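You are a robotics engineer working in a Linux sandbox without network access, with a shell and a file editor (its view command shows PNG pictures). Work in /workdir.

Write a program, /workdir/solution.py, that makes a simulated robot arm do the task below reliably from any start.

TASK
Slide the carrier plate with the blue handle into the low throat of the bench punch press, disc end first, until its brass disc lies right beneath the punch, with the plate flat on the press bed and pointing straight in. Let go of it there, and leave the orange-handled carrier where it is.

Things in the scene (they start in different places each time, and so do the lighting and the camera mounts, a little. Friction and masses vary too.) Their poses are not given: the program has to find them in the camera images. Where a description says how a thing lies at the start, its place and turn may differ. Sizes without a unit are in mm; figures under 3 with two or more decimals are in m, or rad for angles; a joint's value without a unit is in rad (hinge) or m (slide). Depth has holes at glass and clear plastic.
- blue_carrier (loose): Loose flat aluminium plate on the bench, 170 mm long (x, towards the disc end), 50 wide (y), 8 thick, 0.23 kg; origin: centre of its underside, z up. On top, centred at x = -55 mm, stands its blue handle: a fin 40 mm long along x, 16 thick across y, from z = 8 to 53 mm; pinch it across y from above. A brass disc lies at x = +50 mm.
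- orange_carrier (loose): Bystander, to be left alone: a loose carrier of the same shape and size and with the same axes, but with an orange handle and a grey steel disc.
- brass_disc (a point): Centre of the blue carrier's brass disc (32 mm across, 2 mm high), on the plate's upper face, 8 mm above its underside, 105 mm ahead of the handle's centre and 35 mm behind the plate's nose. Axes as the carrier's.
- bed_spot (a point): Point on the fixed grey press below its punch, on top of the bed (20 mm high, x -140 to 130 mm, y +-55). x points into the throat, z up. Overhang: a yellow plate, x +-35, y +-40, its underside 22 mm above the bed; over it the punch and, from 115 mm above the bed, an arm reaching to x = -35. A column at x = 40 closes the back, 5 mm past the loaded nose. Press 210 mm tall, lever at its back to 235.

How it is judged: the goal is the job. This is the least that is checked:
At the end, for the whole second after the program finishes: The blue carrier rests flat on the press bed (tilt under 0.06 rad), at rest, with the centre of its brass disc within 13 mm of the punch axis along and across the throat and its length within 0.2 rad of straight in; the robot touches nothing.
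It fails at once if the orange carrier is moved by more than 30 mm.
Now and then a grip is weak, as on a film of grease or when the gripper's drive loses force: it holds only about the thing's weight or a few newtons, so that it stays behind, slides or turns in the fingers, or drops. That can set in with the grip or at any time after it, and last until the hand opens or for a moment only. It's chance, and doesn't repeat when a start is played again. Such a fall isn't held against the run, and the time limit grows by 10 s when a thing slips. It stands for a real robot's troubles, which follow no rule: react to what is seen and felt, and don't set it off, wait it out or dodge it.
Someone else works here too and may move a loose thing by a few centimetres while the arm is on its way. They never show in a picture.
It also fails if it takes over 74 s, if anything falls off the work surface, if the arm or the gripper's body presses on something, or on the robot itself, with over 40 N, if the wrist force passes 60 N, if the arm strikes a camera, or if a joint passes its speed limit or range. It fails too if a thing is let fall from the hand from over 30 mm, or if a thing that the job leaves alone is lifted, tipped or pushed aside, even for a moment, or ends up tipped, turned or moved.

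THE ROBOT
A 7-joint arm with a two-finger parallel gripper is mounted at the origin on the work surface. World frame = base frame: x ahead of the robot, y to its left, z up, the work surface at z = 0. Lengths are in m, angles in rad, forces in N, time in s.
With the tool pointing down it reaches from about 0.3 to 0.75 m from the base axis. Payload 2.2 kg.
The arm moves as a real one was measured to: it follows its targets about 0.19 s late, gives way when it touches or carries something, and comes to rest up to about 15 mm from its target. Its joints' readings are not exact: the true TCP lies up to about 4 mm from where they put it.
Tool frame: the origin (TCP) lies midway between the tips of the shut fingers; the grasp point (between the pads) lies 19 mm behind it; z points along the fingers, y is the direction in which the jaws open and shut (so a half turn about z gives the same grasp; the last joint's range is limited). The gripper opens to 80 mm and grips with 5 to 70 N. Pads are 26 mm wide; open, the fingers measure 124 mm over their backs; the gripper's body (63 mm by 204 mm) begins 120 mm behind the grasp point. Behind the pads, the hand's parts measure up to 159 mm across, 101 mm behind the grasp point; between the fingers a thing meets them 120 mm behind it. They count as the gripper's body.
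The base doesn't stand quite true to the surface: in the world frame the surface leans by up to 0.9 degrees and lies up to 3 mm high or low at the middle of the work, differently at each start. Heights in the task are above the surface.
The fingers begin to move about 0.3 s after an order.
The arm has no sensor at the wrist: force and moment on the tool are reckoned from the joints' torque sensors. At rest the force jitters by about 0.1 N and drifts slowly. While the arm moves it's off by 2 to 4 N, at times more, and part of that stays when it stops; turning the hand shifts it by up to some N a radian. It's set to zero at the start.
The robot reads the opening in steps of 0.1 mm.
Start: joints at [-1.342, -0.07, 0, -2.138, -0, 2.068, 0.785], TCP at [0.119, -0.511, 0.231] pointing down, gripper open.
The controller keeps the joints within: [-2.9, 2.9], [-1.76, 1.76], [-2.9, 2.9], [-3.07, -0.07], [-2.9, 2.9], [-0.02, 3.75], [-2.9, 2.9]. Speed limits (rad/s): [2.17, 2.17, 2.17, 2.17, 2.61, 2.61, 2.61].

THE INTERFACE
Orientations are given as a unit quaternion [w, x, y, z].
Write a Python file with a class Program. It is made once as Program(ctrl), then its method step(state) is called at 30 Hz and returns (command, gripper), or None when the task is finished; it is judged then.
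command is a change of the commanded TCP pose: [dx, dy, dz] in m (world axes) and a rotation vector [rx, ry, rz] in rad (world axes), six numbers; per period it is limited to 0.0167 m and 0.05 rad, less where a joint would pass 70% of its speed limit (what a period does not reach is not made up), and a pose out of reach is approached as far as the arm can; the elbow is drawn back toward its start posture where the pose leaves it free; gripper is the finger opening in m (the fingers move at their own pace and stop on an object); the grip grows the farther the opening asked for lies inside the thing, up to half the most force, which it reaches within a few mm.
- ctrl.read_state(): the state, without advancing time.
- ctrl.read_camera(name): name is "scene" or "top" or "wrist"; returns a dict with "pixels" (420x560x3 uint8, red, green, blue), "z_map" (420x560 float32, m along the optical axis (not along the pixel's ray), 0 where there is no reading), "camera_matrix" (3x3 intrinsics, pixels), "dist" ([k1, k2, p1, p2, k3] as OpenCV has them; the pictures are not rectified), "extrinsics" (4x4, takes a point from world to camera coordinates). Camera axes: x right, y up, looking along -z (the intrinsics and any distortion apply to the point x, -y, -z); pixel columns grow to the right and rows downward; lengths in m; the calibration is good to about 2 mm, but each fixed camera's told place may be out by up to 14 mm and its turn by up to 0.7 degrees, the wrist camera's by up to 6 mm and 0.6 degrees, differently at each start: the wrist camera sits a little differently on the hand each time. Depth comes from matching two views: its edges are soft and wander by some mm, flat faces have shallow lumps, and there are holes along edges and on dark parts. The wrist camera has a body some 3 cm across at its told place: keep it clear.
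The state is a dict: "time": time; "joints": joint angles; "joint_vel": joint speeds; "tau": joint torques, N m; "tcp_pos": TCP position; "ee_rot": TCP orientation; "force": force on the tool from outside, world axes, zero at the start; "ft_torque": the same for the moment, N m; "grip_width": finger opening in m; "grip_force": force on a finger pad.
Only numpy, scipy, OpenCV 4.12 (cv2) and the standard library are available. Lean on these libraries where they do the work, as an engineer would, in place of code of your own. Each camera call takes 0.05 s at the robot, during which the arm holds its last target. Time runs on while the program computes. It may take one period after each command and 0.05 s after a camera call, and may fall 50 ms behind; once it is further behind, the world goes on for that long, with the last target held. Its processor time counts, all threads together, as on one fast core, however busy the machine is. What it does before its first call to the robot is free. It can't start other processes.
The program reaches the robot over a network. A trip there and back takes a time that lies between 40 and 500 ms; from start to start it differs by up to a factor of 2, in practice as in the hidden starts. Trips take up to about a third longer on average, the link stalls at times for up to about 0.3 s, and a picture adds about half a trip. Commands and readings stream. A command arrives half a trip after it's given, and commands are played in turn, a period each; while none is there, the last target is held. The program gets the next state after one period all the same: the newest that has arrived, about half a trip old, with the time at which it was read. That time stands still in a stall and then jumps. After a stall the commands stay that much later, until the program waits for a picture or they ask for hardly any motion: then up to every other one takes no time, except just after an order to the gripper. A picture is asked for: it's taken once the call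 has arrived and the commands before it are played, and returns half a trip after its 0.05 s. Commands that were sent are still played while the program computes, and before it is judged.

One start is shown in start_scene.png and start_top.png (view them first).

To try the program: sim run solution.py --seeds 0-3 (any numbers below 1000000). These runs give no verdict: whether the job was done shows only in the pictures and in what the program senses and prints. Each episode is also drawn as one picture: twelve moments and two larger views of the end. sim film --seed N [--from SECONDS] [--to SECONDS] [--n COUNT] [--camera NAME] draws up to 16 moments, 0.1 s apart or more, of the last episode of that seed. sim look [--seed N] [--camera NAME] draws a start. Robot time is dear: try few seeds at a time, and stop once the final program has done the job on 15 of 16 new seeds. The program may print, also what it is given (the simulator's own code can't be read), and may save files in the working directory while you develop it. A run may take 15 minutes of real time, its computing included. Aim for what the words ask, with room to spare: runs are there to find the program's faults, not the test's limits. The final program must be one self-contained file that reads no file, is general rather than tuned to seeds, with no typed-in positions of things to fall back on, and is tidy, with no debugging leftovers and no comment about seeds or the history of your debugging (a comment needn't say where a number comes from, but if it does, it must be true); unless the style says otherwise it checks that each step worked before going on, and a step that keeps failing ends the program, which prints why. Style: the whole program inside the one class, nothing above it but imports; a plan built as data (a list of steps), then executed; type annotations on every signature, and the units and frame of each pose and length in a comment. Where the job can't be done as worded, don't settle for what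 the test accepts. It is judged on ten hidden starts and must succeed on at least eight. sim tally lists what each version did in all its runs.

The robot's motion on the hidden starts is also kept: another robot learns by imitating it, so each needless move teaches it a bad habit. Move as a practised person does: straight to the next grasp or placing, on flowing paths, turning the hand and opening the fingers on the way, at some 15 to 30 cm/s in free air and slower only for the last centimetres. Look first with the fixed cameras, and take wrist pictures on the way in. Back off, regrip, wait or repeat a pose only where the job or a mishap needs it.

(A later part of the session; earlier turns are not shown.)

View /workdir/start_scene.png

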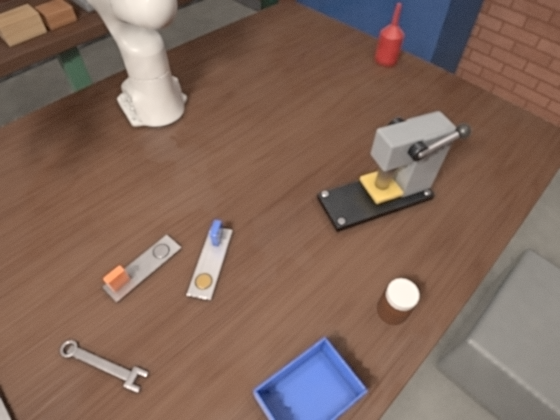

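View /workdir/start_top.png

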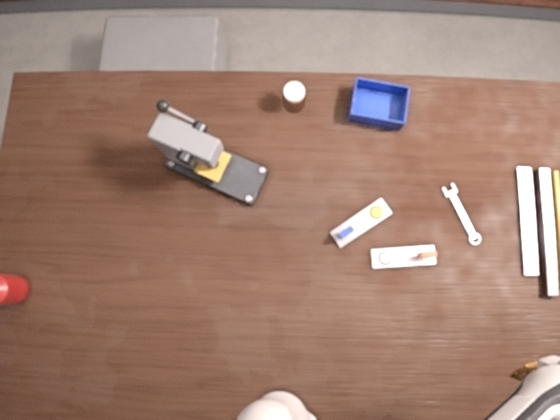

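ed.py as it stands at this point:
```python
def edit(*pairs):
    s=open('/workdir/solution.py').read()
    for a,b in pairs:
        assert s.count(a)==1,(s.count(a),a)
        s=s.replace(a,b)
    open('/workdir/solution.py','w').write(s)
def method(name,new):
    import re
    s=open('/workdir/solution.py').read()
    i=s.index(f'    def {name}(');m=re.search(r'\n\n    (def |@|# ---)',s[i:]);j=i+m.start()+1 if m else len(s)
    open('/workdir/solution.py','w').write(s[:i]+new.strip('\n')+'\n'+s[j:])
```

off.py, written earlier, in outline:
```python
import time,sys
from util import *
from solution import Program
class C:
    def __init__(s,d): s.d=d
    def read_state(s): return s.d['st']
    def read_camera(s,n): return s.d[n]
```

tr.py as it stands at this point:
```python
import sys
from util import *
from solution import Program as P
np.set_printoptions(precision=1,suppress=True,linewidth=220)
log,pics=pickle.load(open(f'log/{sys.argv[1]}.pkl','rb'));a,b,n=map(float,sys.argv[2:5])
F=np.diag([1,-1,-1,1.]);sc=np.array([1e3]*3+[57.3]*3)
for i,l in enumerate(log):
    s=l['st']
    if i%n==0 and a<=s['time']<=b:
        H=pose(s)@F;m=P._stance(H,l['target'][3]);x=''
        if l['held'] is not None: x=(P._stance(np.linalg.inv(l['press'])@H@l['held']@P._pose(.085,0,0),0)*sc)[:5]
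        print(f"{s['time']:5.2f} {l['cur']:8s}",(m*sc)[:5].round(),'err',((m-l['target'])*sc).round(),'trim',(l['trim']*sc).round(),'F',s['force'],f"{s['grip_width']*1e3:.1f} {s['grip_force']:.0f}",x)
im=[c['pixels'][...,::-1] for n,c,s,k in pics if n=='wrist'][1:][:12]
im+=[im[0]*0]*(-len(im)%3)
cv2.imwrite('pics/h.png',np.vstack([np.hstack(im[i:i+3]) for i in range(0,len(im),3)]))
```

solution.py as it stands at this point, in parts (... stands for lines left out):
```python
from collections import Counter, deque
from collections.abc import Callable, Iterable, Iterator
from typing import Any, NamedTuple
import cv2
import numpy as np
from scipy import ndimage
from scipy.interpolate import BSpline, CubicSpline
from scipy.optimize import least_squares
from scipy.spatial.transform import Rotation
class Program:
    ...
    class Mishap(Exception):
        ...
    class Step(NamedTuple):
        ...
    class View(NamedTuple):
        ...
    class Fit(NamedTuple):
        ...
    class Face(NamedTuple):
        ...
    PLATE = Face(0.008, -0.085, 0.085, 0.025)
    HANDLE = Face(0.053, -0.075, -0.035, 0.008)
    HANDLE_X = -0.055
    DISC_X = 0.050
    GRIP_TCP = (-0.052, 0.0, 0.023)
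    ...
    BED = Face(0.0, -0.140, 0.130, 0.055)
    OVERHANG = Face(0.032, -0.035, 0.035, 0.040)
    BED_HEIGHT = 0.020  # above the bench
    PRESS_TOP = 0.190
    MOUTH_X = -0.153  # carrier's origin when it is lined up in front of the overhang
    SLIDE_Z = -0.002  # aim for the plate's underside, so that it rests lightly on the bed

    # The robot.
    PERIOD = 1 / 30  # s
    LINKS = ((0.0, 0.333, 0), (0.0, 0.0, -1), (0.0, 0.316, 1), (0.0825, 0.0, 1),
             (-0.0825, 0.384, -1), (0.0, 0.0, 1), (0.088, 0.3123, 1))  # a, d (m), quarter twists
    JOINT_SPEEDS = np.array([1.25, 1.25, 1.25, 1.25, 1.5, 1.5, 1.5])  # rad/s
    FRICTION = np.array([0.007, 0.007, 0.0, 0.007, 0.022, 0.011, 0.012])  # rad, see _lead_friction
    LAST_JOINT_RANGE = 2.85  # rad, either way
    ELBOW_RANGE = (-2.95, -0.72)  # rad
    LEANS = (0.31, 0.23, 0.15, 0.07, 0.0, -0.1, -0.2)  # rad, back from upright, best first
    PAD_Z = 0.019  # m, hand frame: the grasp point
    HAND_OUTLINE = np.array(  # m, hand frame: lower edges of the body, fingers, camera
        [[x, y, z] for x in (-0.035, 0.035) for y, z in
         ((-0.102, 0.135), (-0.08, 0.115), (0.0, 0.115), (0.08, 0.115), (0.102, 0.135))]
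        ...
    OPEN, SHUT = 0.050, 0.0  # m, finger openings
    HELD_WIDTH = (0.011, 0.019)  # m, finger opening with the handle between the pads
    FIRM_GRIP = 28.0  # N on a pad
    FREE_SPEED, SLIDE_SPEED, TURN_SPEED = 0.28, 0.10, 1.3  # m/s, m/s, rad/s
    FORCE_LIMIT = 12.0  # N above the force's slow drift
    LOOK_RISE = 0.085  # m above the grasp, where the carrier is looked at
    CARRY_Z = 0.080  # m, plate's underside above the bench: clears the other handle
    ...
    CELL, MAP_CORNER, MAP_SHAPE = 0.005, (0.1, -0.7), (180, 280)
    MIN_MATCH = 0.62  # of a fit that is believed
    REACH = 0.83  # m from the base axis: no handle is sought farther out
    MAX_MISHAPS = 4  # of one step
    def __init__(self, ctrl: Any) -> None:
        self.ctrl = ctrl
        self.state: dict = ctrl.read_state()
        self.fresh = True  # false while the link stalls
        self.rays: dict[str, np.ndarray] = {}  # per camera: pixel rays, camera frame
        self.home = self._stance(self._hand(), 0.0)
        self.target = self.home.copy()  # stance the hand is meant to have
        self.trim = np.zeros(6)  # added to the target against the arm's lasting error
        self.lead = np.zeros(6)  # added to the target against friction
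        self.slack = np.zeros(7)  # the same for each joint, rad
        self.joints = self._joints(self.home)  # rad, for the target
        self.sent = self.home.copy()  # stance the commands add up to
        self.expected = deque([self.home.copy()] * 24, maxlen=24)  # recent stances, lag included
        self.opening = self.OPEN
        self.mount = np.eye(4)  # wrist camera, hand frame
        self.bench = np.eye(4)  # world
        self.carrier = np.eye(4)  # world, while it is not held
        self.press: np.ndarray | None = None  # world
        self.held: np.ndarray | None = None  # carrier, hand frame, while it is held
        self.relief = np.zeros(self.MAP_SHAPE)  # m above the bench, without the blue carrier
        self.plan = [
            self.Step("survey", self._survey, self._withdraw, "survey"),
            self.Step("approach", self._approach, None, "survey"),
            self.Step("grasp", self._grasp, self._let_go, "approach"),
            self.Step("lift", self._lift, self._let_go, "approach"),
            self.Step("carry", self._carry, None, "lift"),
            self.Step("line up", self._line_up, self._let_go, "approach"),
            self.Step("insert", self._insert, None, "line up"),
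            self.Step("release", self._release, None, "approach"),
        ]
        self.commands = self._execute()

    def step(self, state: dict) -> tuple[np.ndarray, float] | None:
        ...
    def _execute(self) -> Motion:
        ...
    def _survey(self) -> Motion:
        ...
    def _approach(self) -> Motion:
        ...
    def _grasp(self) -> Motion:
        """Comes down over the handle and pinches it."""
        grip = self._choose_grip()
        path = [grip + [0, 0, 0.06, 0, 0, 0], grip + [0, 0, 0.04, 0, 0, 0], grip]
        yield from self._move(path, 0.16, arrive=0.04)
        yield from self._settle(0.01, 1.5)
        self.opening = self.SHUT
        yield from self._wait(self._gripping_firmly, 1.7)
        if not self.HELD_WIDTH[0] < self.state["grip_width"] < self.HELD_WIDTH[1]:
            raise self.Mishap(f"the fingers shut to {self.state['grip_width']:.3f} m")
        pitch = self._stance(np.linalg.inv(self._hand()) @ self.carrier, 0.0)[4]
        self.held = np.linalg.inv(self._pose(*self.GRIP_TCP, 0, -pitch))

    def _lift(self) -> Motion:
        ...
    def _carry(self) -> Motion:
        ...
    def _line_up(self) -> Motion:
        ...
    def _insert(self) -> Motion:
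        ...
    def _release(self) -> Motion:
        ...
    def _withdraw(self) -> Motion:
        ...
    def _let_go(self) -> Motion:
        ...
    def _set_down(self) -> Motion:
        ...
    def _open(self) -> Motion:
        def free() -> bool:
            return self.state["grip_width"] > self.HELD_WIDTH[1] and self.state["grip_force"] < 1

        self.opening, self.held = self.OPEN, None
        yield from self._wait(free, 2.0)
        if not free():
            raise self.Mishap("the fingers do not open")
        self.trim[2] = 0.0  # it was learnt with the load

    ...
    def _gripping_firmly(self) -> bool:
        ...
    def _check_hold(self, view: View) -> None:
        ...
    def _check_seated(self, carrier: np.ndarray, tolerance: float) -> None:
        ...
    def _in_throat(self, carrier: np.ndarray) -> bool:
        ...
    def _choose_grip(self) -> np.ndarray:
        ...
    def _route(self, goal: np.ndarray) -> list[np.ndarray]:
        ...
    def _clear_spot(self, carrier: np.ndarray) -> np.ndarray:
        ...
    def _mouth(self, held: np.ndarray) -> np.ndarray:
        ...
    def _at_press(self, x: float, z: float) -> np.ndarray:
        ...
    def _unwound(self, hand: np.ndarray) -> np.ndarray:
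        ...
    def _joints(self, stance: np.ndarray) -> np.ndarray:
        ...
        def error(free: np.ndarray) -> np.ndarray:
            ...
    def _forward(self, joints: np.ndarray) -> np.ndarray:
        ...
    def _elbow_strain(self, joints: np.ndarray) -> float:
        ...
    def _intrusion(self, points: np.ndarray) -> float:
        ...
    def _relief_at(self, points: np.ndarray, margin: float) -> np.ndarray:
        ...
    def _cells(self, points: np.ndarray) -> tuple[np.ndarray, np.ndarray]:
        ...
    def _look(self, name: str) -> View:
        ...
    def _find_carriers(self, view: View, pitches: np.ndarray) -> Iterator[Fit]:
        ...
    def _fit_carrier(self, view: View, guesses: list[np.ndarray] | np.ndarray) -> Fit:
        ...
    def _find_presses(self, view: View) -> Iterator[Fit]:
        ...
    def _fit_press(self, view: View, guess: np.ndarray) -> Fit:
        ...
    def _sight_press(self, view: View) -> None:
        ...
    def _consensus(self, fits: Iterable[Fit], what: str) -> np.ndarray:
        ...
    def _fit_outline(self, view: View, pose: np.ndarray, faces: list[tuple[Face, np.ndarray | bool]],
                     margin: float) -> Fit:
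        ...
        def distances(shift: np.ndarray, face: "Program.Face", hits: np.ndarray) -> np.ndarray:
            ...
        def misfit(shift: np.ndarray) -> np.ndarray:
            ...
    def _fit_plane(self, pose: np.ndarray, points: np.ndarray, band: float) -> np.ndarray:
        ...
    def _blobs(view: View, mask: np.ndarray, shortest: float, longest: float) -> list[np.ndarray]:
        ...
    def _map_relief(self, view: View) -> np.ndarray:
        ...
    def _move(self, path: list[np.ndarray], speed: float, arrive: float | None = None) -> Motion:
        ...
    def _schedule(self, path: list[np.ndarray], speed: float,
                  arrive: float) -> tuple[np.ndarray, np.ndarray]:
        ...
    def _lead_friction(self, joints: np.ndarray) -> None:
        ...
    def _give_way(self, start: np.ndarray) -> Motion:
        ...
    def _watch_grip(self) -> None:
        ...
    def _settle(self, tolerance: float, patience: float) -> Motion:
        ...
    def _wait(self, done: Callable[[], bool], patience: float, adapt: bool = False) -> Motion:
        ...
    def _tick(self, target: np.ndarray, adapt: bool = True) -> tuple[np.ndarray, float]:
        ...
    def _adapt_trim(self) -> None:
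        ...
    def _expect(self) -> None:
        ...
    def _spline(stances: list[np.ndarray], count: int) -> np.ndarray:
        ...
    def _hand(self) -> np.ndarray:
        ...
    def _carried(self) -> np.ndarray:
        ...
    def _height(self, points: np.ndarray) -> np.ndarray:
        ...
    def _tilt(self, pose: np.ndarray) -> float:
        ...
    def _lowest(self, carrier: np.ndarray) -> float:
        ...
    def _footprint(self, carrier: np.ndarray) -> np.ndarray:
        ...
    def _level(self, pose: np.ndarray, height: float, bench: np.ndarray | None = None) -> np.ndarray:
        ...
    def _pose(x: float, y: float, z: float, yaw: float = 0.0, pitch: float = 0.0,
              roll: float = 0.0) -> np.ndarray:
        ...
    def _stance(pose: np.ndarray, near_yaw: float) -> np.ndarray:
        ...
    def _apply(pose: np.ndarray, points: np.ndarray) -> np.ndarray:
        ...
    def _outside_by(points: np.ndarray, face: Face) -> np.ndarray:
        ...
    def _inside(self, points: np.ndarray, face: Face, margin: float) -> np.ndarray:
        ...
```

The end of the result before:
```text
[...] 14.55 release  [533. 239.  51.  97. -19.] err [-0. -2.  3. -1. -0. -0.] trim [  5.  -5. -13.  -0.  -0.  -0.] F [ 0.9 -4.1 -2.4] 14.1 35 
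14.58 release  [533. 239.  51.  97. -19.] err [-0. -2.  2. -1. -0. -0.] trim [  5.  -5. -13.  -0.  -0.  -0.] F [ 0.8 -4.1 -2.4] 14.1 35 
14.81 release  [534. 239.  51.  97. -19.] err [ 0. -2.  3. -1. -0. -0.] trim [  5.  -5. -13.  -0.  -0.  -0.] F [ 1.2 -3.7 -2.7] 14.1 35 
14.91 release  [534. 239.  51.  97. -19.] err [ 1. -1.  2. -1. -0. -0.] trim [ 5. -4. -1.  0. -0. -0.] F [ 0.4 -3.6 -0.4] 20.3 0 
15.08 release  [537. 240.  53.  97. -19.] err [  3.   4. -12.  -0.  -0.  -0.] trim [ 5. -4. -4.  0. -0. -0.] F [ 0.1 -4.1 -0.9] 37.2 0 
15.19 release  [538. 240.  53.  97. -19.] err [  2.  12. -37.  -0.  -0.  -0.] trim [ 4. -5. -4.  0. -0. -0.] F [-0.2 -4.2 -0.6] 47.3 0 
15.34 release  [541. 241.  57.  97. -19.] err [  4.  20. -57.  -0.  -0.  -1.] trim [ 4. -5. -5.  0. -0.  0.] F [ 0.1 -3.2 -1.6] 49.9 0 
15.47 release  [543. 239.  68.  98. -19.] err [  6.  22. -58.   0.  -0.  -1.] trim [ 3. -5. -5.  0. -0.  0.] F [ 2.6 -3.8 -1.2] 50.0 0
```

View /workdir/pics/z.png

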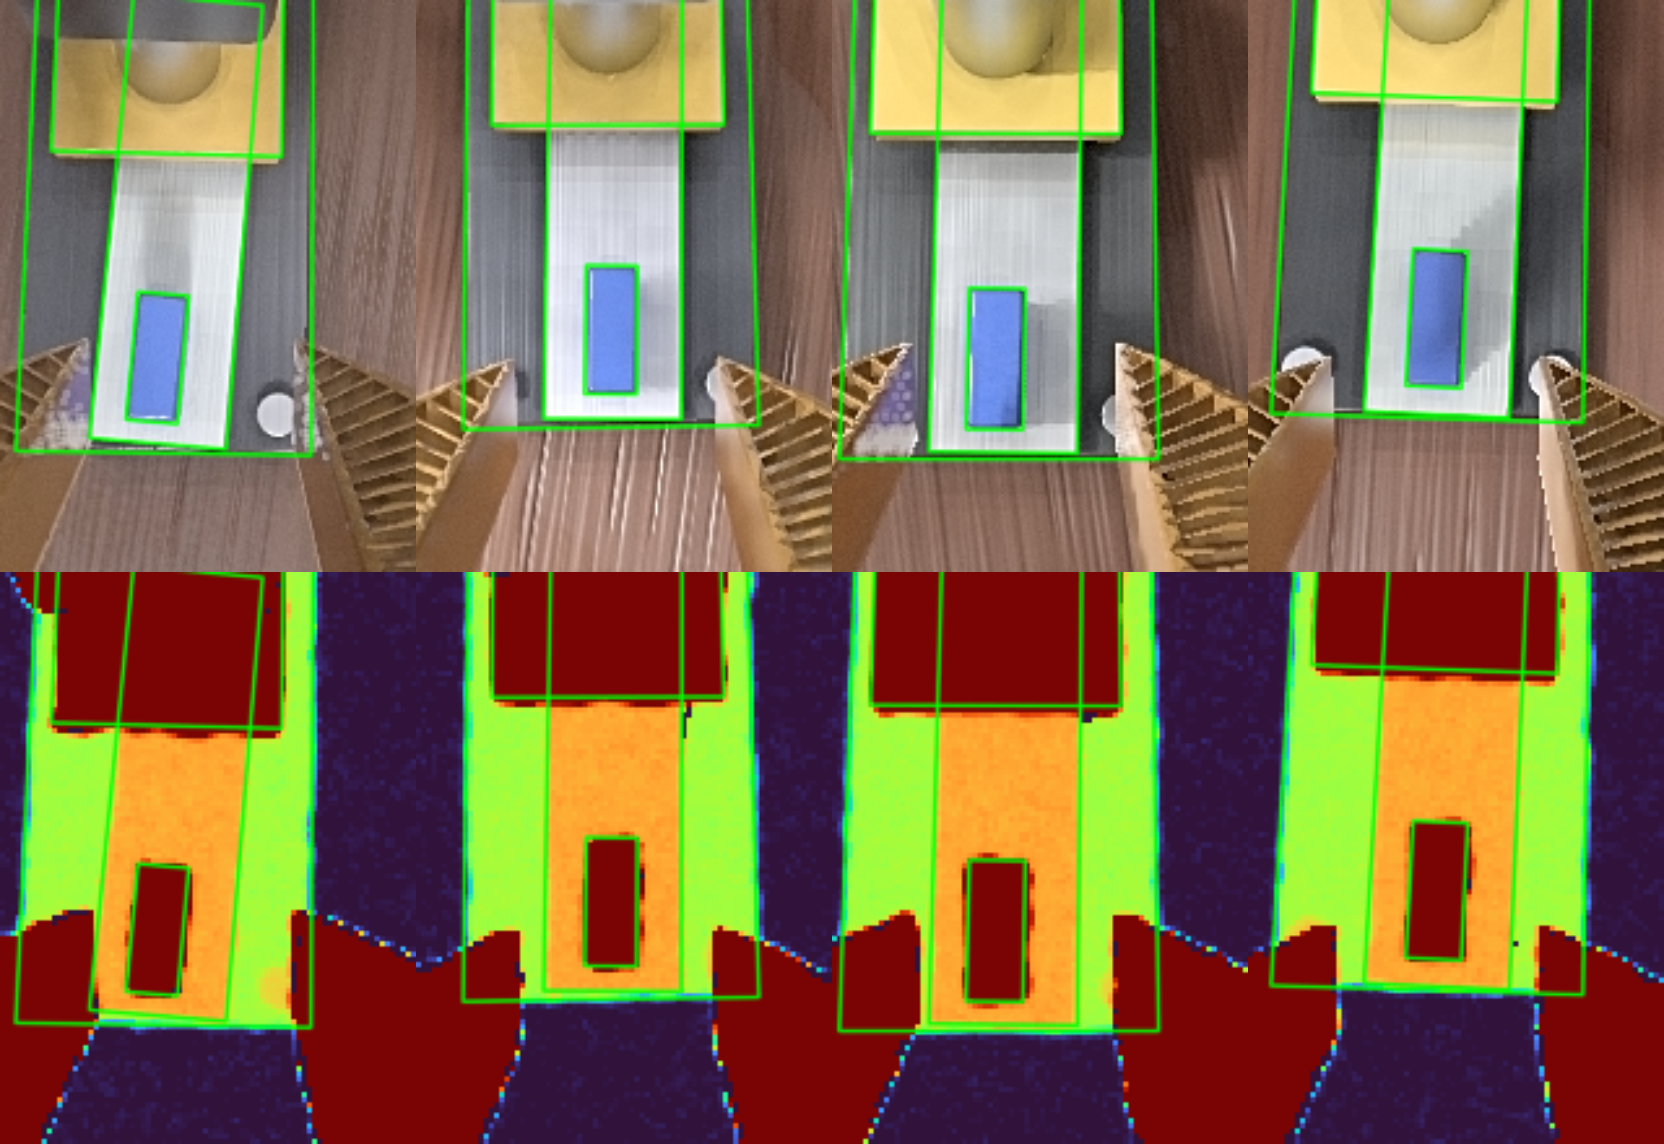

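```bash
cd /workdir; python3 - <<'E'
from ed import *
edit(('        self.trim[2] = 0.0  # it was learnt with the load\n','        self.trim[2] = self.empty_trim\n'),
('        self.opening = self.SHUT\n','        self.opening, self.empty_trim = self.SHUT, self.trim[2]\n'),
('        self.lead = np.zeros(6)','        self.empty_trim = 0.0  # m, its z before the load was picked up\n        self.lead = np.zeros(6)'),
('* 24, maxlen=24','* 20, maxlen=20'),('* 5e-4','* 8e-4'),('LAST_JOINT_RANGE = 2.85','LAST_JOINT_RANGE = 2.83'))
from off import *
log,pics=pickle.load(open('log/a240f.pkl','rb'))
l=[l for l in log if l['cur']=='grasp'][-1];print(Program._stance(np.linalg.inv(l['press'])@l['carrier'],0))
E
python3 tr.py a240f 0 0 1; cat solution.py
```

View /workdir/pics/h.png

```text
[-0.173  0.012  0.002  0.062 -0.166  0.002]
 0.00 survey   [ 119. -511.  232.  -77.   -0.] err [0. 0. 0. 0. 0. 0.] trim [0. 0. 0. 0. 0. 0.] F [0. 0. 0.] 80.5 0 
from collections import Counter, deque
from collections.abc import Callable, Iterable, Iterator
from typing import Any, NamedTuple

import cv2
import numpy as np
from scipy import ndimage
from scipy.interpolate import BSpline, CubicSpline
from scipy.optimize import least_squares
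from scipy.spatial.transform import Rotation


class Program:
    """Slides the blue carrier into the throat of the punch press and lets go of it.

    Units are m, rad, N and s. Frames:
      world    the robot's base frame.
      carrier  centre of the plate's underside, x towards the disc, z up.
      press    on the bed beneath the punch, x into the throat, z up.
      hand     the tool frame turned half about its x: origin at the TCP, z up the
               fingers, x towards the wrist camera.
    A "pose" is a 4x4 matrix. A "stance" is the hand's [x, y, z, yaw, pitch, roll] in the
    world, its yaw not wrapped, so that it also tells how far the last joint is wound.

    The handle is pinched with the camera on the disc's side and the hand leaning back.
    The camera then clears the press's arm and sees plate and press in one picture, so
    that the error of its mount drops out of their alignment.
    """

    Motion = Iterator[tuple[np.ndarray, float]]  # one (command, finger opening) a period

    class Mishap(Exception):
        """A step's check failed; the message says why."""

    class Step(NamedTuple):
        name: str
        action: Callable[[], Iterator]
        remedy: Callable[[], Iterator] | None  # done after a mishap ...
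        resume: str  # ... before the plan is taken up again at this step

    class View(NamedTuple):
        points: np.ndarray  # rows x columns x 3, m, world; NaN without depth
        height: np.ndarray  # m above the bench
        blueness: np.ndarray  # (blue - red) / (blue + red)
        bench: np.ndarray  # pose of the bench's surface, world
        camera: np.ndarray  # pose of the camera, world

    class Fit(NamedTuple):
        pose: np.ndarray  # world
        match: float  # overlap of the fitted outline with what is seen, 0 to 1

    class Face(NamedTuple):
        """A level rectangle, centred in y; m, in the frame of the thing it belongs to."""
        z: float
        back: float
        front: float
        half_width: float

    # The carrier; m, carrier frame.
    PLATE = Face(0.008, -0.085, 0.085, 0.025)
    HANDLE = Face(0.053, -0.075, -0.035, 0.008)
    HANDLE_X = -0.055
    DISC_X = 0.050
    GRIP_TCP = (-0.052, 0.0, 0.023)

    # The press; m, press frame.
    BED = Face(0.0, -0.140, 0.130, 0.055)
    OVERHANG = Face(0.032, -0.035, 0.035, 0.040)
    BED_HEIGHT = 0.020  # above the bench
    PRESS_TOP = 0.190
    MOUTH_X = -0.153  # carrier's origin when it is lined up in front of the overhang
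    SLIDE_Z = -0.002  # aim for the plate's underside, so that it rests lightly on the bed

    # The robot.
    PERIOD = 1 / 30  # s
    LINKS = ((0.0, 0.333, 0), (0.0, 0.0, -1), (0.0, 0.316, 1), (0.0825, 0.0, 1),
             (-0.0825, 0.384, -1), (0.0, 0.0, 1), (0.088, 0.3123, 1))  # a, d (m), quarter twists
    JOINT_SPEEDS = np.array([1.25, 1.25, 1.25, 1.25, 1.5, 1.5, 1.5])  # rad/s
    FRICTION = np.array([0.007, 0.007, 0.0, 0.007, 0.022, 0.011, 0.012])  # rad, see _lead_friction
    LAST_JOINT_RANGE = 2.83  # rad, either way
    ELBOW_RANGE = (-2.95, -0.72)  # rad
    LEANS = (0.31, 0.23, 0.15, 0.07, 0.0, -0.1, -0.2)  # rad, back from upright, best first
    PAD_Z = 0.019  # m, hand frame: the grasp point
    HAND_OUTLINE = np.array(  # m, hand frame: lower edges of the body, fingers, camera
        [[x, y, z] for x in (-0.035, 0.035) for y, z in
         ((-0.102, 0.135), (-0.08, 0.115), (0.0, 0.115), (0.08, 0.115), (0.102, 0.135))]
        + [[-0.018, y, 0.065] for y in (-0.045, 0.0, 0.045)] + [[0.08, 0.0, 0.165]])
    OPEN, SHUT = 0.050, 0.0  # m, finger openings
    HELD_WIDTH = (0.011, 0.019)  # m, finger opening with the handle between the pads
    FIRM_GRIP = 28.0  # N on a pad
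    FREE_SPEED, SLIDE_SPEED, TURN_SPEED = 0.28, 0.10, 1.3  # m/s, m/s, rad/s
    FORCE_LIMIT = 12.0  # N above the force's slow drift
    LOOK_RISE = 0.085  # m above the grasp, where the carrier is looked at
    CARRY_Z = 0.080  # m, plate's underside above the bench: clears the other handle

    # The height map of the bench; m, world.
    CELL, MAP_CORNER, MAP_SHAPE = 0.005, (0.1, -0.7), (180, 280)

    MIN_MATCH = 0.62  # of a fit that is believed
    REACH = 0.83  # m from the base axis: no handle is sought farther out
    MAX_MISHAPS = 4  # of one step

    def __init__(self, ctrl: Any) -> None:
        self.ctrl = ctrl
        self.state: dict = ctrl.read_state()
        self.fresh = True  # false while the link stalls
        self.rays: dict[str, np.ndarray] = {}  # per camera: pixel rays, camera frame
        self.home = self._stance(self._hand(), 0.0)
        self.target = self.home.copy()  # stance the hand is meant to have
        self.trim = np.zeros(6)  # added to the target against the arm's lasting error
        self.empty_trim = 0.0  # m, its z before the load was picked up
        self.lead = np.zeros(6)  # added to the target against friction
        self.slack = np.zeros(7)  # the same for each joint, rad
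        self.joints = self._joints(self.home)  # rad, for the target
        self.sent = self.home.copy()  # stance the commands add up to
        self.expected = deque([self.home.copy()] * 20, maxlen=20)  # recent stances, lag included
        self.opening = self.OPEN
        self.mount = np.eye(4)  # wrist camera, hand frame
        self.bench = np.eye(4)  # world
        self.carrier = np.eye(4)  # world, while it is not held
        self.press: np.ndarray | None = None  # world
        self.held: np.ndarray | None = None  # carrier, hand frame, while it is held
        self.relief = np.zeros(self.MAP_SHAPE)  # m above the bench, without the blue carrier
        self.plan = [
            self.Step("survey", self._survey, self._withdraw, "survey"),
            self.Step("approach", self._approach, None, "survey"),
            self.Step("grasp", self._grasp, self._let_go, "approach"),
            self.Step("lift", self._lift, self._let_go, "approach"),
            self.Step("carry", self._carry, None, "lift"),
            self.Step("line up", self._line_up, self._let_go, "approach"),
            self.Step("insert", self._insert, None, "line up"),
            self.Step("release", self._release, None, "approach"),
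        ]
        self.commands = self._execute()

    def step(self, state: dict) -> tuple[np.ndarray, float] | None:
        self.fresh, self.state = state["time"] > self.state["time"], state
        return next(self.commands, None)

    def _execute(self) -> Motion:
        """Works through the plan; after a mishap, applies the step's remedy and resumes."""
        names = [step.name for step in self.plan]
        mishaps: Counter[str] = Counter()
        index, remedy = 0, None
        while index < len(self.plan):
            step = self.plan[index]
            try:
                if remedy:
                    yield from remedy()
                    remedy = None
                yield from step.action()
                index += 1
            except self.Mishap as mishap:
                print(f"{self.state['time']:.1f} s, {step.name}: {mishap}")
                mishaps[step.name] += 1
                if mishaps[step.name] >= self.MAX_MISHAPS:
                    print(f"Giving up: '{step.name}' keeps failing.")
                    return
                if not remedy:
                    index, remedy = names.index(step.resume), step.remedy

    # ------------------------------------------------------------------ steps

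    def _survey(self) -> Motion:
        """Finds the carrier, and at first the press and the clutter, with the fixed cameras."""
        views = [self._look("top"), self._look("scene")]
        carriers = [fit for view in views for fit in self._find_carriers(view, np.zeros(1))]
        self.carrier = self._level(self._consensus(carriers, "the blue carrier"), 0.0)
        if self.press is None:
            presses = [fit for view in views for fit in self._find_presses(view)]
            self.press = self._level(self._consensus(presses, "the press"), self.BED_HEIGHT)
            self.relief = self._map_relief(views[0])
            self.mount = np.linalg.inv(self.ctrl.read_camera("wrist")["extrinsics"] @ self._hand())
        yield self._tick(self.target)

    def _approach(self) -> Motion:
        """Flies to just above the handle and locates it afresh, as it may have been moved."""
        for _ in range(2):
            above = self._choose_grip() + [0, 0, self.LOOK_RISE, 0, 0, 0]
            via = self.target + 0.75 * (above - self.target)
            via[2:] = max(via[2], above[2] + 0.1 * np.hypot(*(above - self.target)[:2])), *above[3:]
            yield from self._move([via, above], self.FREE_SPEED)
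            view = self._look("wrist")
            seen = self._consensus(self._find_carriers(view, np.linspace(-0.3, 0.3, 11)),
                                   "the blue carrier")
            self.bench = view.bench
            flat = self._level(seen, self._height(seen[:3, 3]))
            self.carrier = flat if self._tilt(seen) < 0.06 else seen
            change = self._choose_grip() - above
            if np.hypot(*change[:2]) < 0.08 and abs(change[3]) < 0.6:
                return
        raise self.Mishap("the carrier is not where it was just seen")

    def _grasp(self) -> Motion:
        """Comes down over the handle and pinches it."""
        grip = self._choose_grip()
        path = [grip + [0, 0, 0.06, 0, 0, 0], grip + [0, 0, 0.04, 0, 0, 0], grip]
        yield from self._move(path, 0.16, arrive=0.04)
        yield from self._settle(0.01, 1.5)
        self.opening, self.empty_trim = self.SHUT, self.trim[2]
        yield from self._wait(self._gripping_firmly, 1.7)
        if not self.HELD_WIDTH[0] < self.state["grip_width"] < self.HELD_WIDTH[1]:
            raise self.Mishap(f"the fingers shut to {self.state['grip_width']:.3f} m")
        pitch = self._stance(np.linalg.inv(self._hand()) @ self.carrier, 0.0)[4]
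        self.held = np.linalg.inv(self._pose(*self.GRIP_TCP, 0, -pitch))

    def _lift(self) -> Motion:
        """Lifts the carrier straight up and checks that it came along level."""
        if self._in_throat(self._carried()):
            return
        level = self._level(self._carried(), self.CARRY_Z) @ np.linalg.inv(self.held)
        raised = self.target.copy()
        raised[[2, 4, 5]] = self._stance(level, 0.0)[[2, 4, 5]]
        if raised[2] > self.target[2] + 0.01:
            yield from self._move([raised], 0.22)
        self._check_hold(self._look("wrist"))

    def _carry(self) -> Motion:
        """Takes the carrier to the front of the overhang, stopping if the grip falters."""
        if self._in_throat(self._carried()):
            return
        for command in self._move(self._route(self._mouth(self.held)), self.FREE_SPEED):
            yield command
            if not self._gripping_firmly():
                raise self.Mishap("the grip faltered")

    def _line_up(self) -> Motion:
        """Measures plate and press in one picture, and checks that this grip can do the job."""
        view = self._look("wrist")
        self._check_hold(view)
        self._sight_press(view)
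        x, _, z = (self._pose(-self.DISC_X, 0, 0) @ np.linalg.inv(self.held) @ self.mount)[:3, 3]
        if np.hypot(max(self.OVERHANG.back - x, 0), max(z - self.PRESS_TOP, 0)) < 0.028:
            raise self.Mishap("with this grip the camera would come too near the press")
        yield self._tick(self.target)

    def _insert(self) -> Motion:
        """Sinks to the bed and slides in until the disc is beneath the punch."""
        yield from self._settle(0.02, 2.0)
        path = [self._at_press(0.002 - self.DISC_X, self.SLIDE_Z)]  # the arm stops a little short
        if not self._in_throat(self._carried()):
            x = min((np.linalg.inv(self.press) @ self._carried())[0, 3], self.MOUTH_X + 0.01)
            path[:0] = [self._at_press(x, 0.018), self._at_press(x, 0.001), self._at_press(x + 0.02, 0.0)]
        yield from self._move(path, self.SLIDE_SPEED, arrive=0.02)
        yield from self._settle(0.005, 1.5)
        self._check_seated(self._carried(), 0.008)

    def _release(self) -> Motion:
        """Opens, draws the hand up and away from the press, and checks the result."""
        self.carrier = self._carried()
        yield from self._open()
        away = self.press[:3, :3] @ [-0.025, 0, 0.08]
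        yield from self._move([self.target + np.r_[away, 0, 0, 0]], 0.2)
        view = self._look("wrist")
        self._sight_press(view)
        self.carrier = self._consensus([self._fit_carrier(view, [self.carrier])], "the blue carrier")
        self._check_seated(self.carrier, 0.008)
        print("Done: the brass disc lies beneath the punch.")

    # --------------------------------------------------------------- remedies

    def _withdraw(self) -> Motion:
        """Takes the arm out of the fixed cameras' sight."""
        up = self.target.copy()
        up[2] = self.home[2]
        yield from self._move([up, self.home], self.FREE_SPEED)

    def _let_go(self) -> Motion:
        """Sets the carrier down if it is still held, opens, and rises clear of it."""
        if self.held is not None:
            try:
                yield from self._set_down()
            except self.Mishap:
                if self.held is not None and self._lowest(self._carried()) > 0.025:
                    raise
        yield from self._open()
        clear = self.target.copy()
        clear[2] = self.carrier[2, 3] + self.GRIP_TCP[2] + self.LOOK_RISE
        if clear[2] > self.target[2] + 0.02:
            yield from self._move([clear], 0.2)

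    def _set_down(self) -> Motion:
        """Lays the carrier on the bed if it is in the throat, else on the nearest clear spot.

        The hand leans back to level a drooping plate, up to a point; the rest of the
        droop goes as the plate lands and turns about the pads.
        """
        carried = self._carried()
        in_throat = self._in_throat(carried)
        self.carrier = self._level(carried, self.BED_HEIGHT) if in_throat else self._clear_spot(carried)
        down = self._stance(self.carrier @ np.linalg.inv(self.held), self.target[3])
        down[3:] = self.target[3], max(down[4], -0.5), 0.0
        pads = self._apply(self.carrier @ np.linalg.inv(self.held), np.array([0, 0, self.PAD_Z]))
        down[:3] = pads - self._pose(*down)[:3, 2] * self.PAD_Z
        path = [down]
        if not in_throat and np.hypot(*(self.carrier - carried)[:2, 3]) > 0.035:
            up = self.target + [0, 0, np.clip(0.03 - self._lowest(carried), 0, 0.03), 0, 0, 0]
< truncated lines 300-561 >
...elf._pose(*centre, yaw) for yaw in np.arange(0, 2 * np.pi, 0.1)]
            pose = max(guesses, key=lambda guess: np.count_nonzero(
                self._inside(self._apply(np.linalg.inv(guess), near), apron, 0.0)))
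            front = np.percentile(self._apply(np.linalg.inv(pose), top)[:, 0], 1)
            yield self._fit_press(view, pose @ self._pose(front - self.OVERHANG.back, 0, 0))

    def _fit_press(self, view: View, guess: np.ndarray) -> Fit:
        """Refines a pose of the press (world) on the outlines of its bed and overhang."""
        pose = self._level(guess, self.BED_HEIGHT, view.bench)
        pose, _ = self._fit_outline(view, pose, [(self.BED, True)], 0.04)
        return self._fit_outline(view, pose, [(self.BED, True), (self.OVERHANG, True)], 0.01)

    def _sight_press(self, view: View) -> None:
        self.press = self._consensus([self._fit_press(view, self.press)], "the press")

    def _consensus(self, fits: Iterable[Fit], what: str) -> np.ndarray:
        """The mean pose (world) of the best fit and the good ones that agree with it."""
        good = sorted((fit for fit in fits if fit.match > self.MIN_MATCH), key=lambda fit: -fit.match)
        if not good:
            raise self.Mishap(f"{what} is not to be seen")
        best = self._stance(good[0].pose, 0.0)
        stances = np.array([self._stance(fit.pose, best[3]) for fit in good])
        agree = np.all(np.abs(stances - best) < np.repeat([0.06, 0.3], 3), axis=1)
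        return self._pose(*stances[agree].mean(axis=0))

    def _fit_outline(self, view: View, pose: np.ndarray, faces: list[tuple[Face, np.ndarray | bool]],
                     margin: float) -> Fit:
        """Shifts and turns a pose (world) in its own plane to fit the faces' outlines.

        Rays that end at a face's level, on pixels its mask allows, belong inside it; rays that
        pass below that level belong outside. Only rays within margin (m) of a face count,
        and none beside something higher, where the depth is blurred.
        The match is that of the first face.
        """
        inverse = np.linalg.inv(pose)
        local = self._apply(inverse, view.points)
        eye = self._apply(inverse, view.camera[:3, 3])
        groups = []
        for face, allowed in faces:
            ends = (np.abs(local[..., 2] - face.z) <= 0.004) & allowed
            hidden = cv2.dilate((local[..., 2] > face.z + 0.008).astype(np.uint8), np.ones((5, 5)))
            seen = (ends | (local[..., 2] < face.z - 0.004)) & (hidden == 0)
            rays = local[seen] - eye
            hits = eye[:2] + rays[:, :2] * ((face.z - eye[2]) / rays[:, 2:])
            near = self._inside(hits, face, margin)
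            groups.append((face, hits[near], np.where(ends[seen][near], 1.0, -1.0)))

        def distances(shift: np.ndarray, face: "Program.Face", hits: np.ndarray) -> np.ndarray:
            c, s = np.cos(shift[2]), np.sin(shift[2])
            return self._outside_by((hits - shift[:2]) @ [[c, -s], [s, c]], face)

        def misfit(shift: np.ndarray) -> np.ndarray:
            return np.concatenate([np.maximum(sign * distances(shift, face, hits), 0)
                                   for face, hits, sign in rims] + [shift * [0.1, 0.1, 0.01]])

        rims = []
        for face, hits, sign in groups:
            rim = np.flatnonzero(~self._inside(hits, face, -margin))
            rim = rim[::max(len(rim) // 2500, 1)]
            rims.append((face, hits[rim], sign[rim]))
        shift = least_squares(misfit, np.zeros(3), loss="soft_l1", f_scale=margin / 15,
                              x_scale=[0.01, 0.01, 0.1], ftol=1e-3, max_nfev=20).x
        face, hits, sign = groups[0]
        within = distances(shift, face, hits) < 0
        match = np.sum(within & (sign > 0)) / max(np.sum(within | (sign > 0)), 200)
        return self.Fit(pose @ self._pose(shift[0], shift[1], 0, shift[2]), match)

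    def _fit_plane(self, pose: np.ndarray, points: np.ndarray, band: float) -> np.ndarray:
        """Lays a pose's xy plane through the points (world) that lie within band (m) of it."""
        local = self._apply(np.linalg.inv(pose), points)
        local = local[np.abs(local[:, 2]) < band]
        slope_x, slope_y, z = np.linalg.lstsq(np.c_[local[:, :2], np.ones(len(local))], local[:, 2])[0]
        return pose @ self._pose(0, 0, z, 0, -np.arctan(slope_x), np.arctan(slope_y))

    @staticmethod
    def _blobs(view: View, mask: np.ndarray, shortest: float, longest: float) -> list[np.ndarray]:
        """Masks of the connected parts whose length (m, seen from above) is in the range."""
        count, labels, stats, _ = cv2.connectedComponentsWithStats(mask.astype(np.uint8))
        blobs = [labels == k for k in range(1, count) if stats[k, cv2.CC_STAT_AREA] >= 20]
        return [blob for blob in blobs if shortest < max(
            cv2.minAreaRect(view.points[blob][:, :2].astype(np.float32))[1]) < longest]

    def _map_relief(self, view: View) -> np.ndarray:
        """Heights (m) of what stands on the bench, but for the robot and the blue carrier."""
        smooth = cv2.medianBlur(np.nan_to_num(view.height).astype(np.float32), 5)
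        raised = (smooth > 0.005) & (view.height < 0.24) & (view.points[..., 0] > 0.2)
        points, heights = view.points[raised], view.height[raised]
        other = ~self._inside(self._apply(np.linalg.inv(self.carrier), points), self.PLATE, 0.02)
        relief = np.zeros(self.MAP_SHAPE)
        np.maximum.at(relief, self._cells(points[other]), heights[other])
        return ndimage.grey_opening(ndimage.grey_closing(relief, 2), 2)

    # ----------------------------------------------------------------- motion

    def _move(self, path: list[np.ndarray], speed: float, arrive: float | None = None) -> Motion:
        """Follows the spline of the control stances, watching the grip and the force.

        speed is the cruise and arrive the speed over the last millimetres, both m/s.
        """
        start, resting = self.target, self.state["force"]
        for stance, joints in zip(*self._schedule([start] + path, speed, arrive or speed)):
            self._lead_friction(joints)
            yield self._tick(stance)
            self._watch_grip()
            force = self.state["force"] - resting
            resting = resting + 0.025 * force
            if np.linalg.norm(force) > self.FORCE_LIMIT:
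                yield from self._give_way(start)
                raise self.Mishap(f"met a force of {np.round(force, 1)} N")

    def _schedule(self, path: list[np.ndarray], speed: float,
                  arrive: float) -> tuple[np.ndarray, np.ndarray]:
        """Stances and joint angles along the path, one a period, within all speed limits."""
        stances = self._spline(path, 201)
        joints = CubicSpline(np.arange(0, 201, 20),
                             [self._joints(stance) for stance in stances[::20]])(np.arange(201))
        lengths = np.linalg.norm(np.diff(stances[:, :3], axis=0), axis=1)
        cruise = np.r_[0, np.cumsum(np.max([
            lengths / np.minimum(speed, arrive + 3 * np.cumsum(lengths[::-1])[::-1]),
            np.linalg.norm(np.diff(stances[:, 3:], axis=0), axis=1) / self.TURN_SPEED,
            np.max(np.abs(np.diff(joints, axis=0)) / self.JOINT_SPEEDS, axis=1)], axis=0))]
        rise, fall = 0.16, 0.26  # s, to speed up and to slow down
        duration = cruise[-1] + (rise + fall) / 2
        times = np.arange(self.PERIOD / 2, duration, self.PERIOD)
        pace = np.minimum(np.minimum(times / rise, (duration - times) / fall), 1)
        progress = np.cumsum(pace) / pace.sum() * cruise[-1]
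        timed = np.array([np.interp(progress, cruise, axis) for axis in np.c_[stances, joints].T]).T
        return timed[:, :6], timed[:, 6:]

    def _lead_friction(self, joints: np.ndarray) -> None:
        """Friction leaves each joint behind its target, so the target is set that much ahead."""
        self.slack = np.clip(self.slack + 1.5 * (joints - self.joints), -self.FRICTION, self.FRICTION)
        self.joints = joints
        plain = self._stance(self._forward(joints), 0.0)
        self.lead = self._stance(self._forward(joints + self.slack), plain[3]) - plain

    def _give_way(self, start: np.ndarray) -> Motion:
        """Takes the target back to the hand, and a little further towards the start stance."""
        ahead, here = self.target, self._stance(self._hand(), self.target[3])
        back = start - here
        back *= min(0.015 / max(np.linalg.norm(back[:3]), 1e-6), 1.0)
        change = here + back - ahead
        periods = int(max(np.linalg.norm(change[:3]) / 0.012, np.linalg.norm(change[3:]) / 0.04)) + 3
        for share in np.linspace(0, 1, periods + 1)[1:]:
            yield self._tick(ahead + share * change, adapt=False)
        for _ in range(12):
            yield self._tick(self.target, adapt=False)

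    def _watch_grip(self) -> None:
        if self.held is not None and self.state["grip_width"] < self.HELD_WIDTH[0]:
            self.carrier, self.held = self._level(self._carried(), 0.0), None
            raise self.Mishap("the carrier slipped out of the fingers")

    def _settle(self, tolerance: float, patience: float) -> Motion:
        """Holds the target until the TCP is within tolerance (m), for at most patience (s)."""
        yield from self._wait(
            lambda: np.linalg.norm(self.state["tcp_pos"] - self.target[:3]) < tolerance, patience, True)
        self._watch_grip()

    def _wait(self, done: Callable[[], bool], patience: float, adapt: bool = False) -> Motion:
        for _ in range(round(patience / self.PERIOD)):
            if done():
                return
            yield self._tick(self.target, adapt)

    def _tick(self, target: np.ndarray, adapt: bool = True) -> tuple[np.ndarray, float]:
        """One period's command towards the target stance."""
        if adapt and self.fresh:
            self._adapt_trim()
        self.target, before, self.sent = target, self.sent, target + self.trim + self.lead
        self._expect()
        turn = self._pose(*self.sent)[:3, :3] @ self._pose(*before)[:3, :3].T
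        return np.r_[(self.sent - before)[:3], Rotation.from_matrix(turn).as_rotvec()], self.opening

    def _adapt_trim(self) -> None:
        """Lets the trim take up the arm's lasting error.

        The link's delay varies, so the reading is compared with the recent command that
        explains it best. At speed the error is mostly passing, and the trim hardly adapts.
        """
        scale = np.repeat([1.0, 0.15], 3)  # m for each m, and for each rad
        limit = np.repeat([0.06, 0.36], 3)  # m, rad
        errors = np.array(self.expected) - self.trim - self._stance(self._hand(), self.sent[3])
        ages = np.arange(len(errors))[::-1]
        match = max(np.argmin(np.sum((errors * scale) ** 2, axis=1) + ((ages - 9) * 8e-4) ** 2), 1)
        speed = np.linalg.norm((self.expected[match] - self.expected[match - 1]) * scale) / self.PERIOD
        gain = 0.08 / (1 + (speed / 0.1) ** 2)
        self.trim = np.clip(self.trim + gain * np.clip(errors[match], -limit / 4, limit / 4),
                            -limit, limit)

    def _expect(self) -> None:
        """Advances the model of the arm's lag by one period."""
        self.expected.append(self.expected[-1] + 0.13 * (self.target + self.trim - self.expected[-1]))

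    @staticmethod
    def _spline(stances: list[np.ndarray], count: int) -> np.ndarray:
        """Samples the clamped B-spline that has the stances as its control points."""
        degree = min(len(stances) - 1, 3 if len(stances) == 4 else 2)
        knots = np.r_[[0] * degree, np.linspace(0, 1, len(stances) - degree + 1), [1] * degree]
        return BSpline(knots, np.array(stances), degree)(np.linspace(0, 1, count))

    # --------------------------------------------------------------- geometry

    def _hand(self) -> np.ndarray:
        """The hand's pose (world) as last read."""
        pose = np.eye(4)
        pose[:3, :3] = Rotation.from_quat(np.roll(self.state["ee_rot"], -1)).as_matrix() * [1, -1, -1]
        pose[:3, 3] = self.state["tcp_pos"]
        return pose

    def _carried(self) -> np.ndarray:
        """The held carrier's pose (world)."""
        if self.held is None:
            raise self.Mishap("the hand is empty")
        return self._hand() @ self.held

    def _height(self, points: np.ndarray) -> np.ndarray:
        """Heights (m) of points (world) above the bench."""
        return (points - self.bench[:3, 3]) @ self.bench[:3, 2]

    def _tilt(self, pose: np.ndarray) -> float:
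        """Angle (rad) between the bench and the xy plane of a pose (world)."""
        return np.arccos(min(pose[:3, 2] @ self.bench[:3, 2], 1.0))

    def _lowest(self, carrier: np.ndarray) -> float:
        """Height (m) above the bench of the lowest point of the carrier (world)."""
        return self._height(self._footprint(carrier)).min()

    def _footprint(self, carrier: np.ndarray) -> np.ndarray:
        """Points (m) spread over the plate's underside, in the frame its pose is given in."""
        return self._apply(carrier, np.array(
            [[x, y, 0.0] for x in np.linspace(self.PLATE.back, self.PLATE.front, 8)
             for y in (-self.PLATE.half_width, 0.0, self.PLATE.half_width)]))

    def _level(self, pose: np.ndarray, height: float, bench: np.ndarray | None = None) -> np.ndarray:
        """The pose (world) laid parallel to the bench, at a height (m) above it."""
        bench = self.bench if bench is None else bench
        x, y, _, yaw = self._stance(np.linalg.inv(bench) @ pose, 0.0)[:4]
        return bench @ self._pose(x, y, height, yaw)

    @staticmethod
    def _pose(x: float, y: float, z: float, yaw: float = 0.0, pitch: float = 0.0,
              roll: float = 0.0) -> np.ndarray:
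        pose = np.eye(4)
        if yaw or pitch or roll:
            pose[:3, :3] = Rotation.from_euler("ZYX", [yaw, pitch, roll]).as_matrix()
        pose[:3, 3] = x, y, z
        return pose

    @staticmethod
    def _stance(pose: np.ndarray, near_yaw: float) -> np.ndarray:
        """[x, y, z, yaw, pitch, roll] of a pose, the yaw within half a turn of near_yaw."""
        yaw, pitch, roll = Rotation.from_matrix(pose[:3, :3]).as_euler("ZYX")
        return np.r_[pose[:3, 3], near_yaw + (yaw - near_yaw + np.pi) % (2 * np.pi) - np.pi, pitch, roll]

    @staticmethod
    def _apply(pose: np.ndarray, points: np.ndarray) -> np.ndarray:
        return points @ pose[:3, :3].T + pose[:3, 3]

    @staticmethod
    def _outside_by(points: np.ndarray, face: Face) -> np.ndarray:
        """How far (m) points lie outside a face's outline, negative inside; in its frame."""
        x, y = points[..., 0], points[..., 1]
        return np.maximum(np.maximum(face.back - x, x - face.front), np.abs(y) - face.half_width)

    def _inside(self, points: np.ndarray, face: Face, margin: float) -> np.ndarray:
        return self._outside_by(points, face) < margin
```

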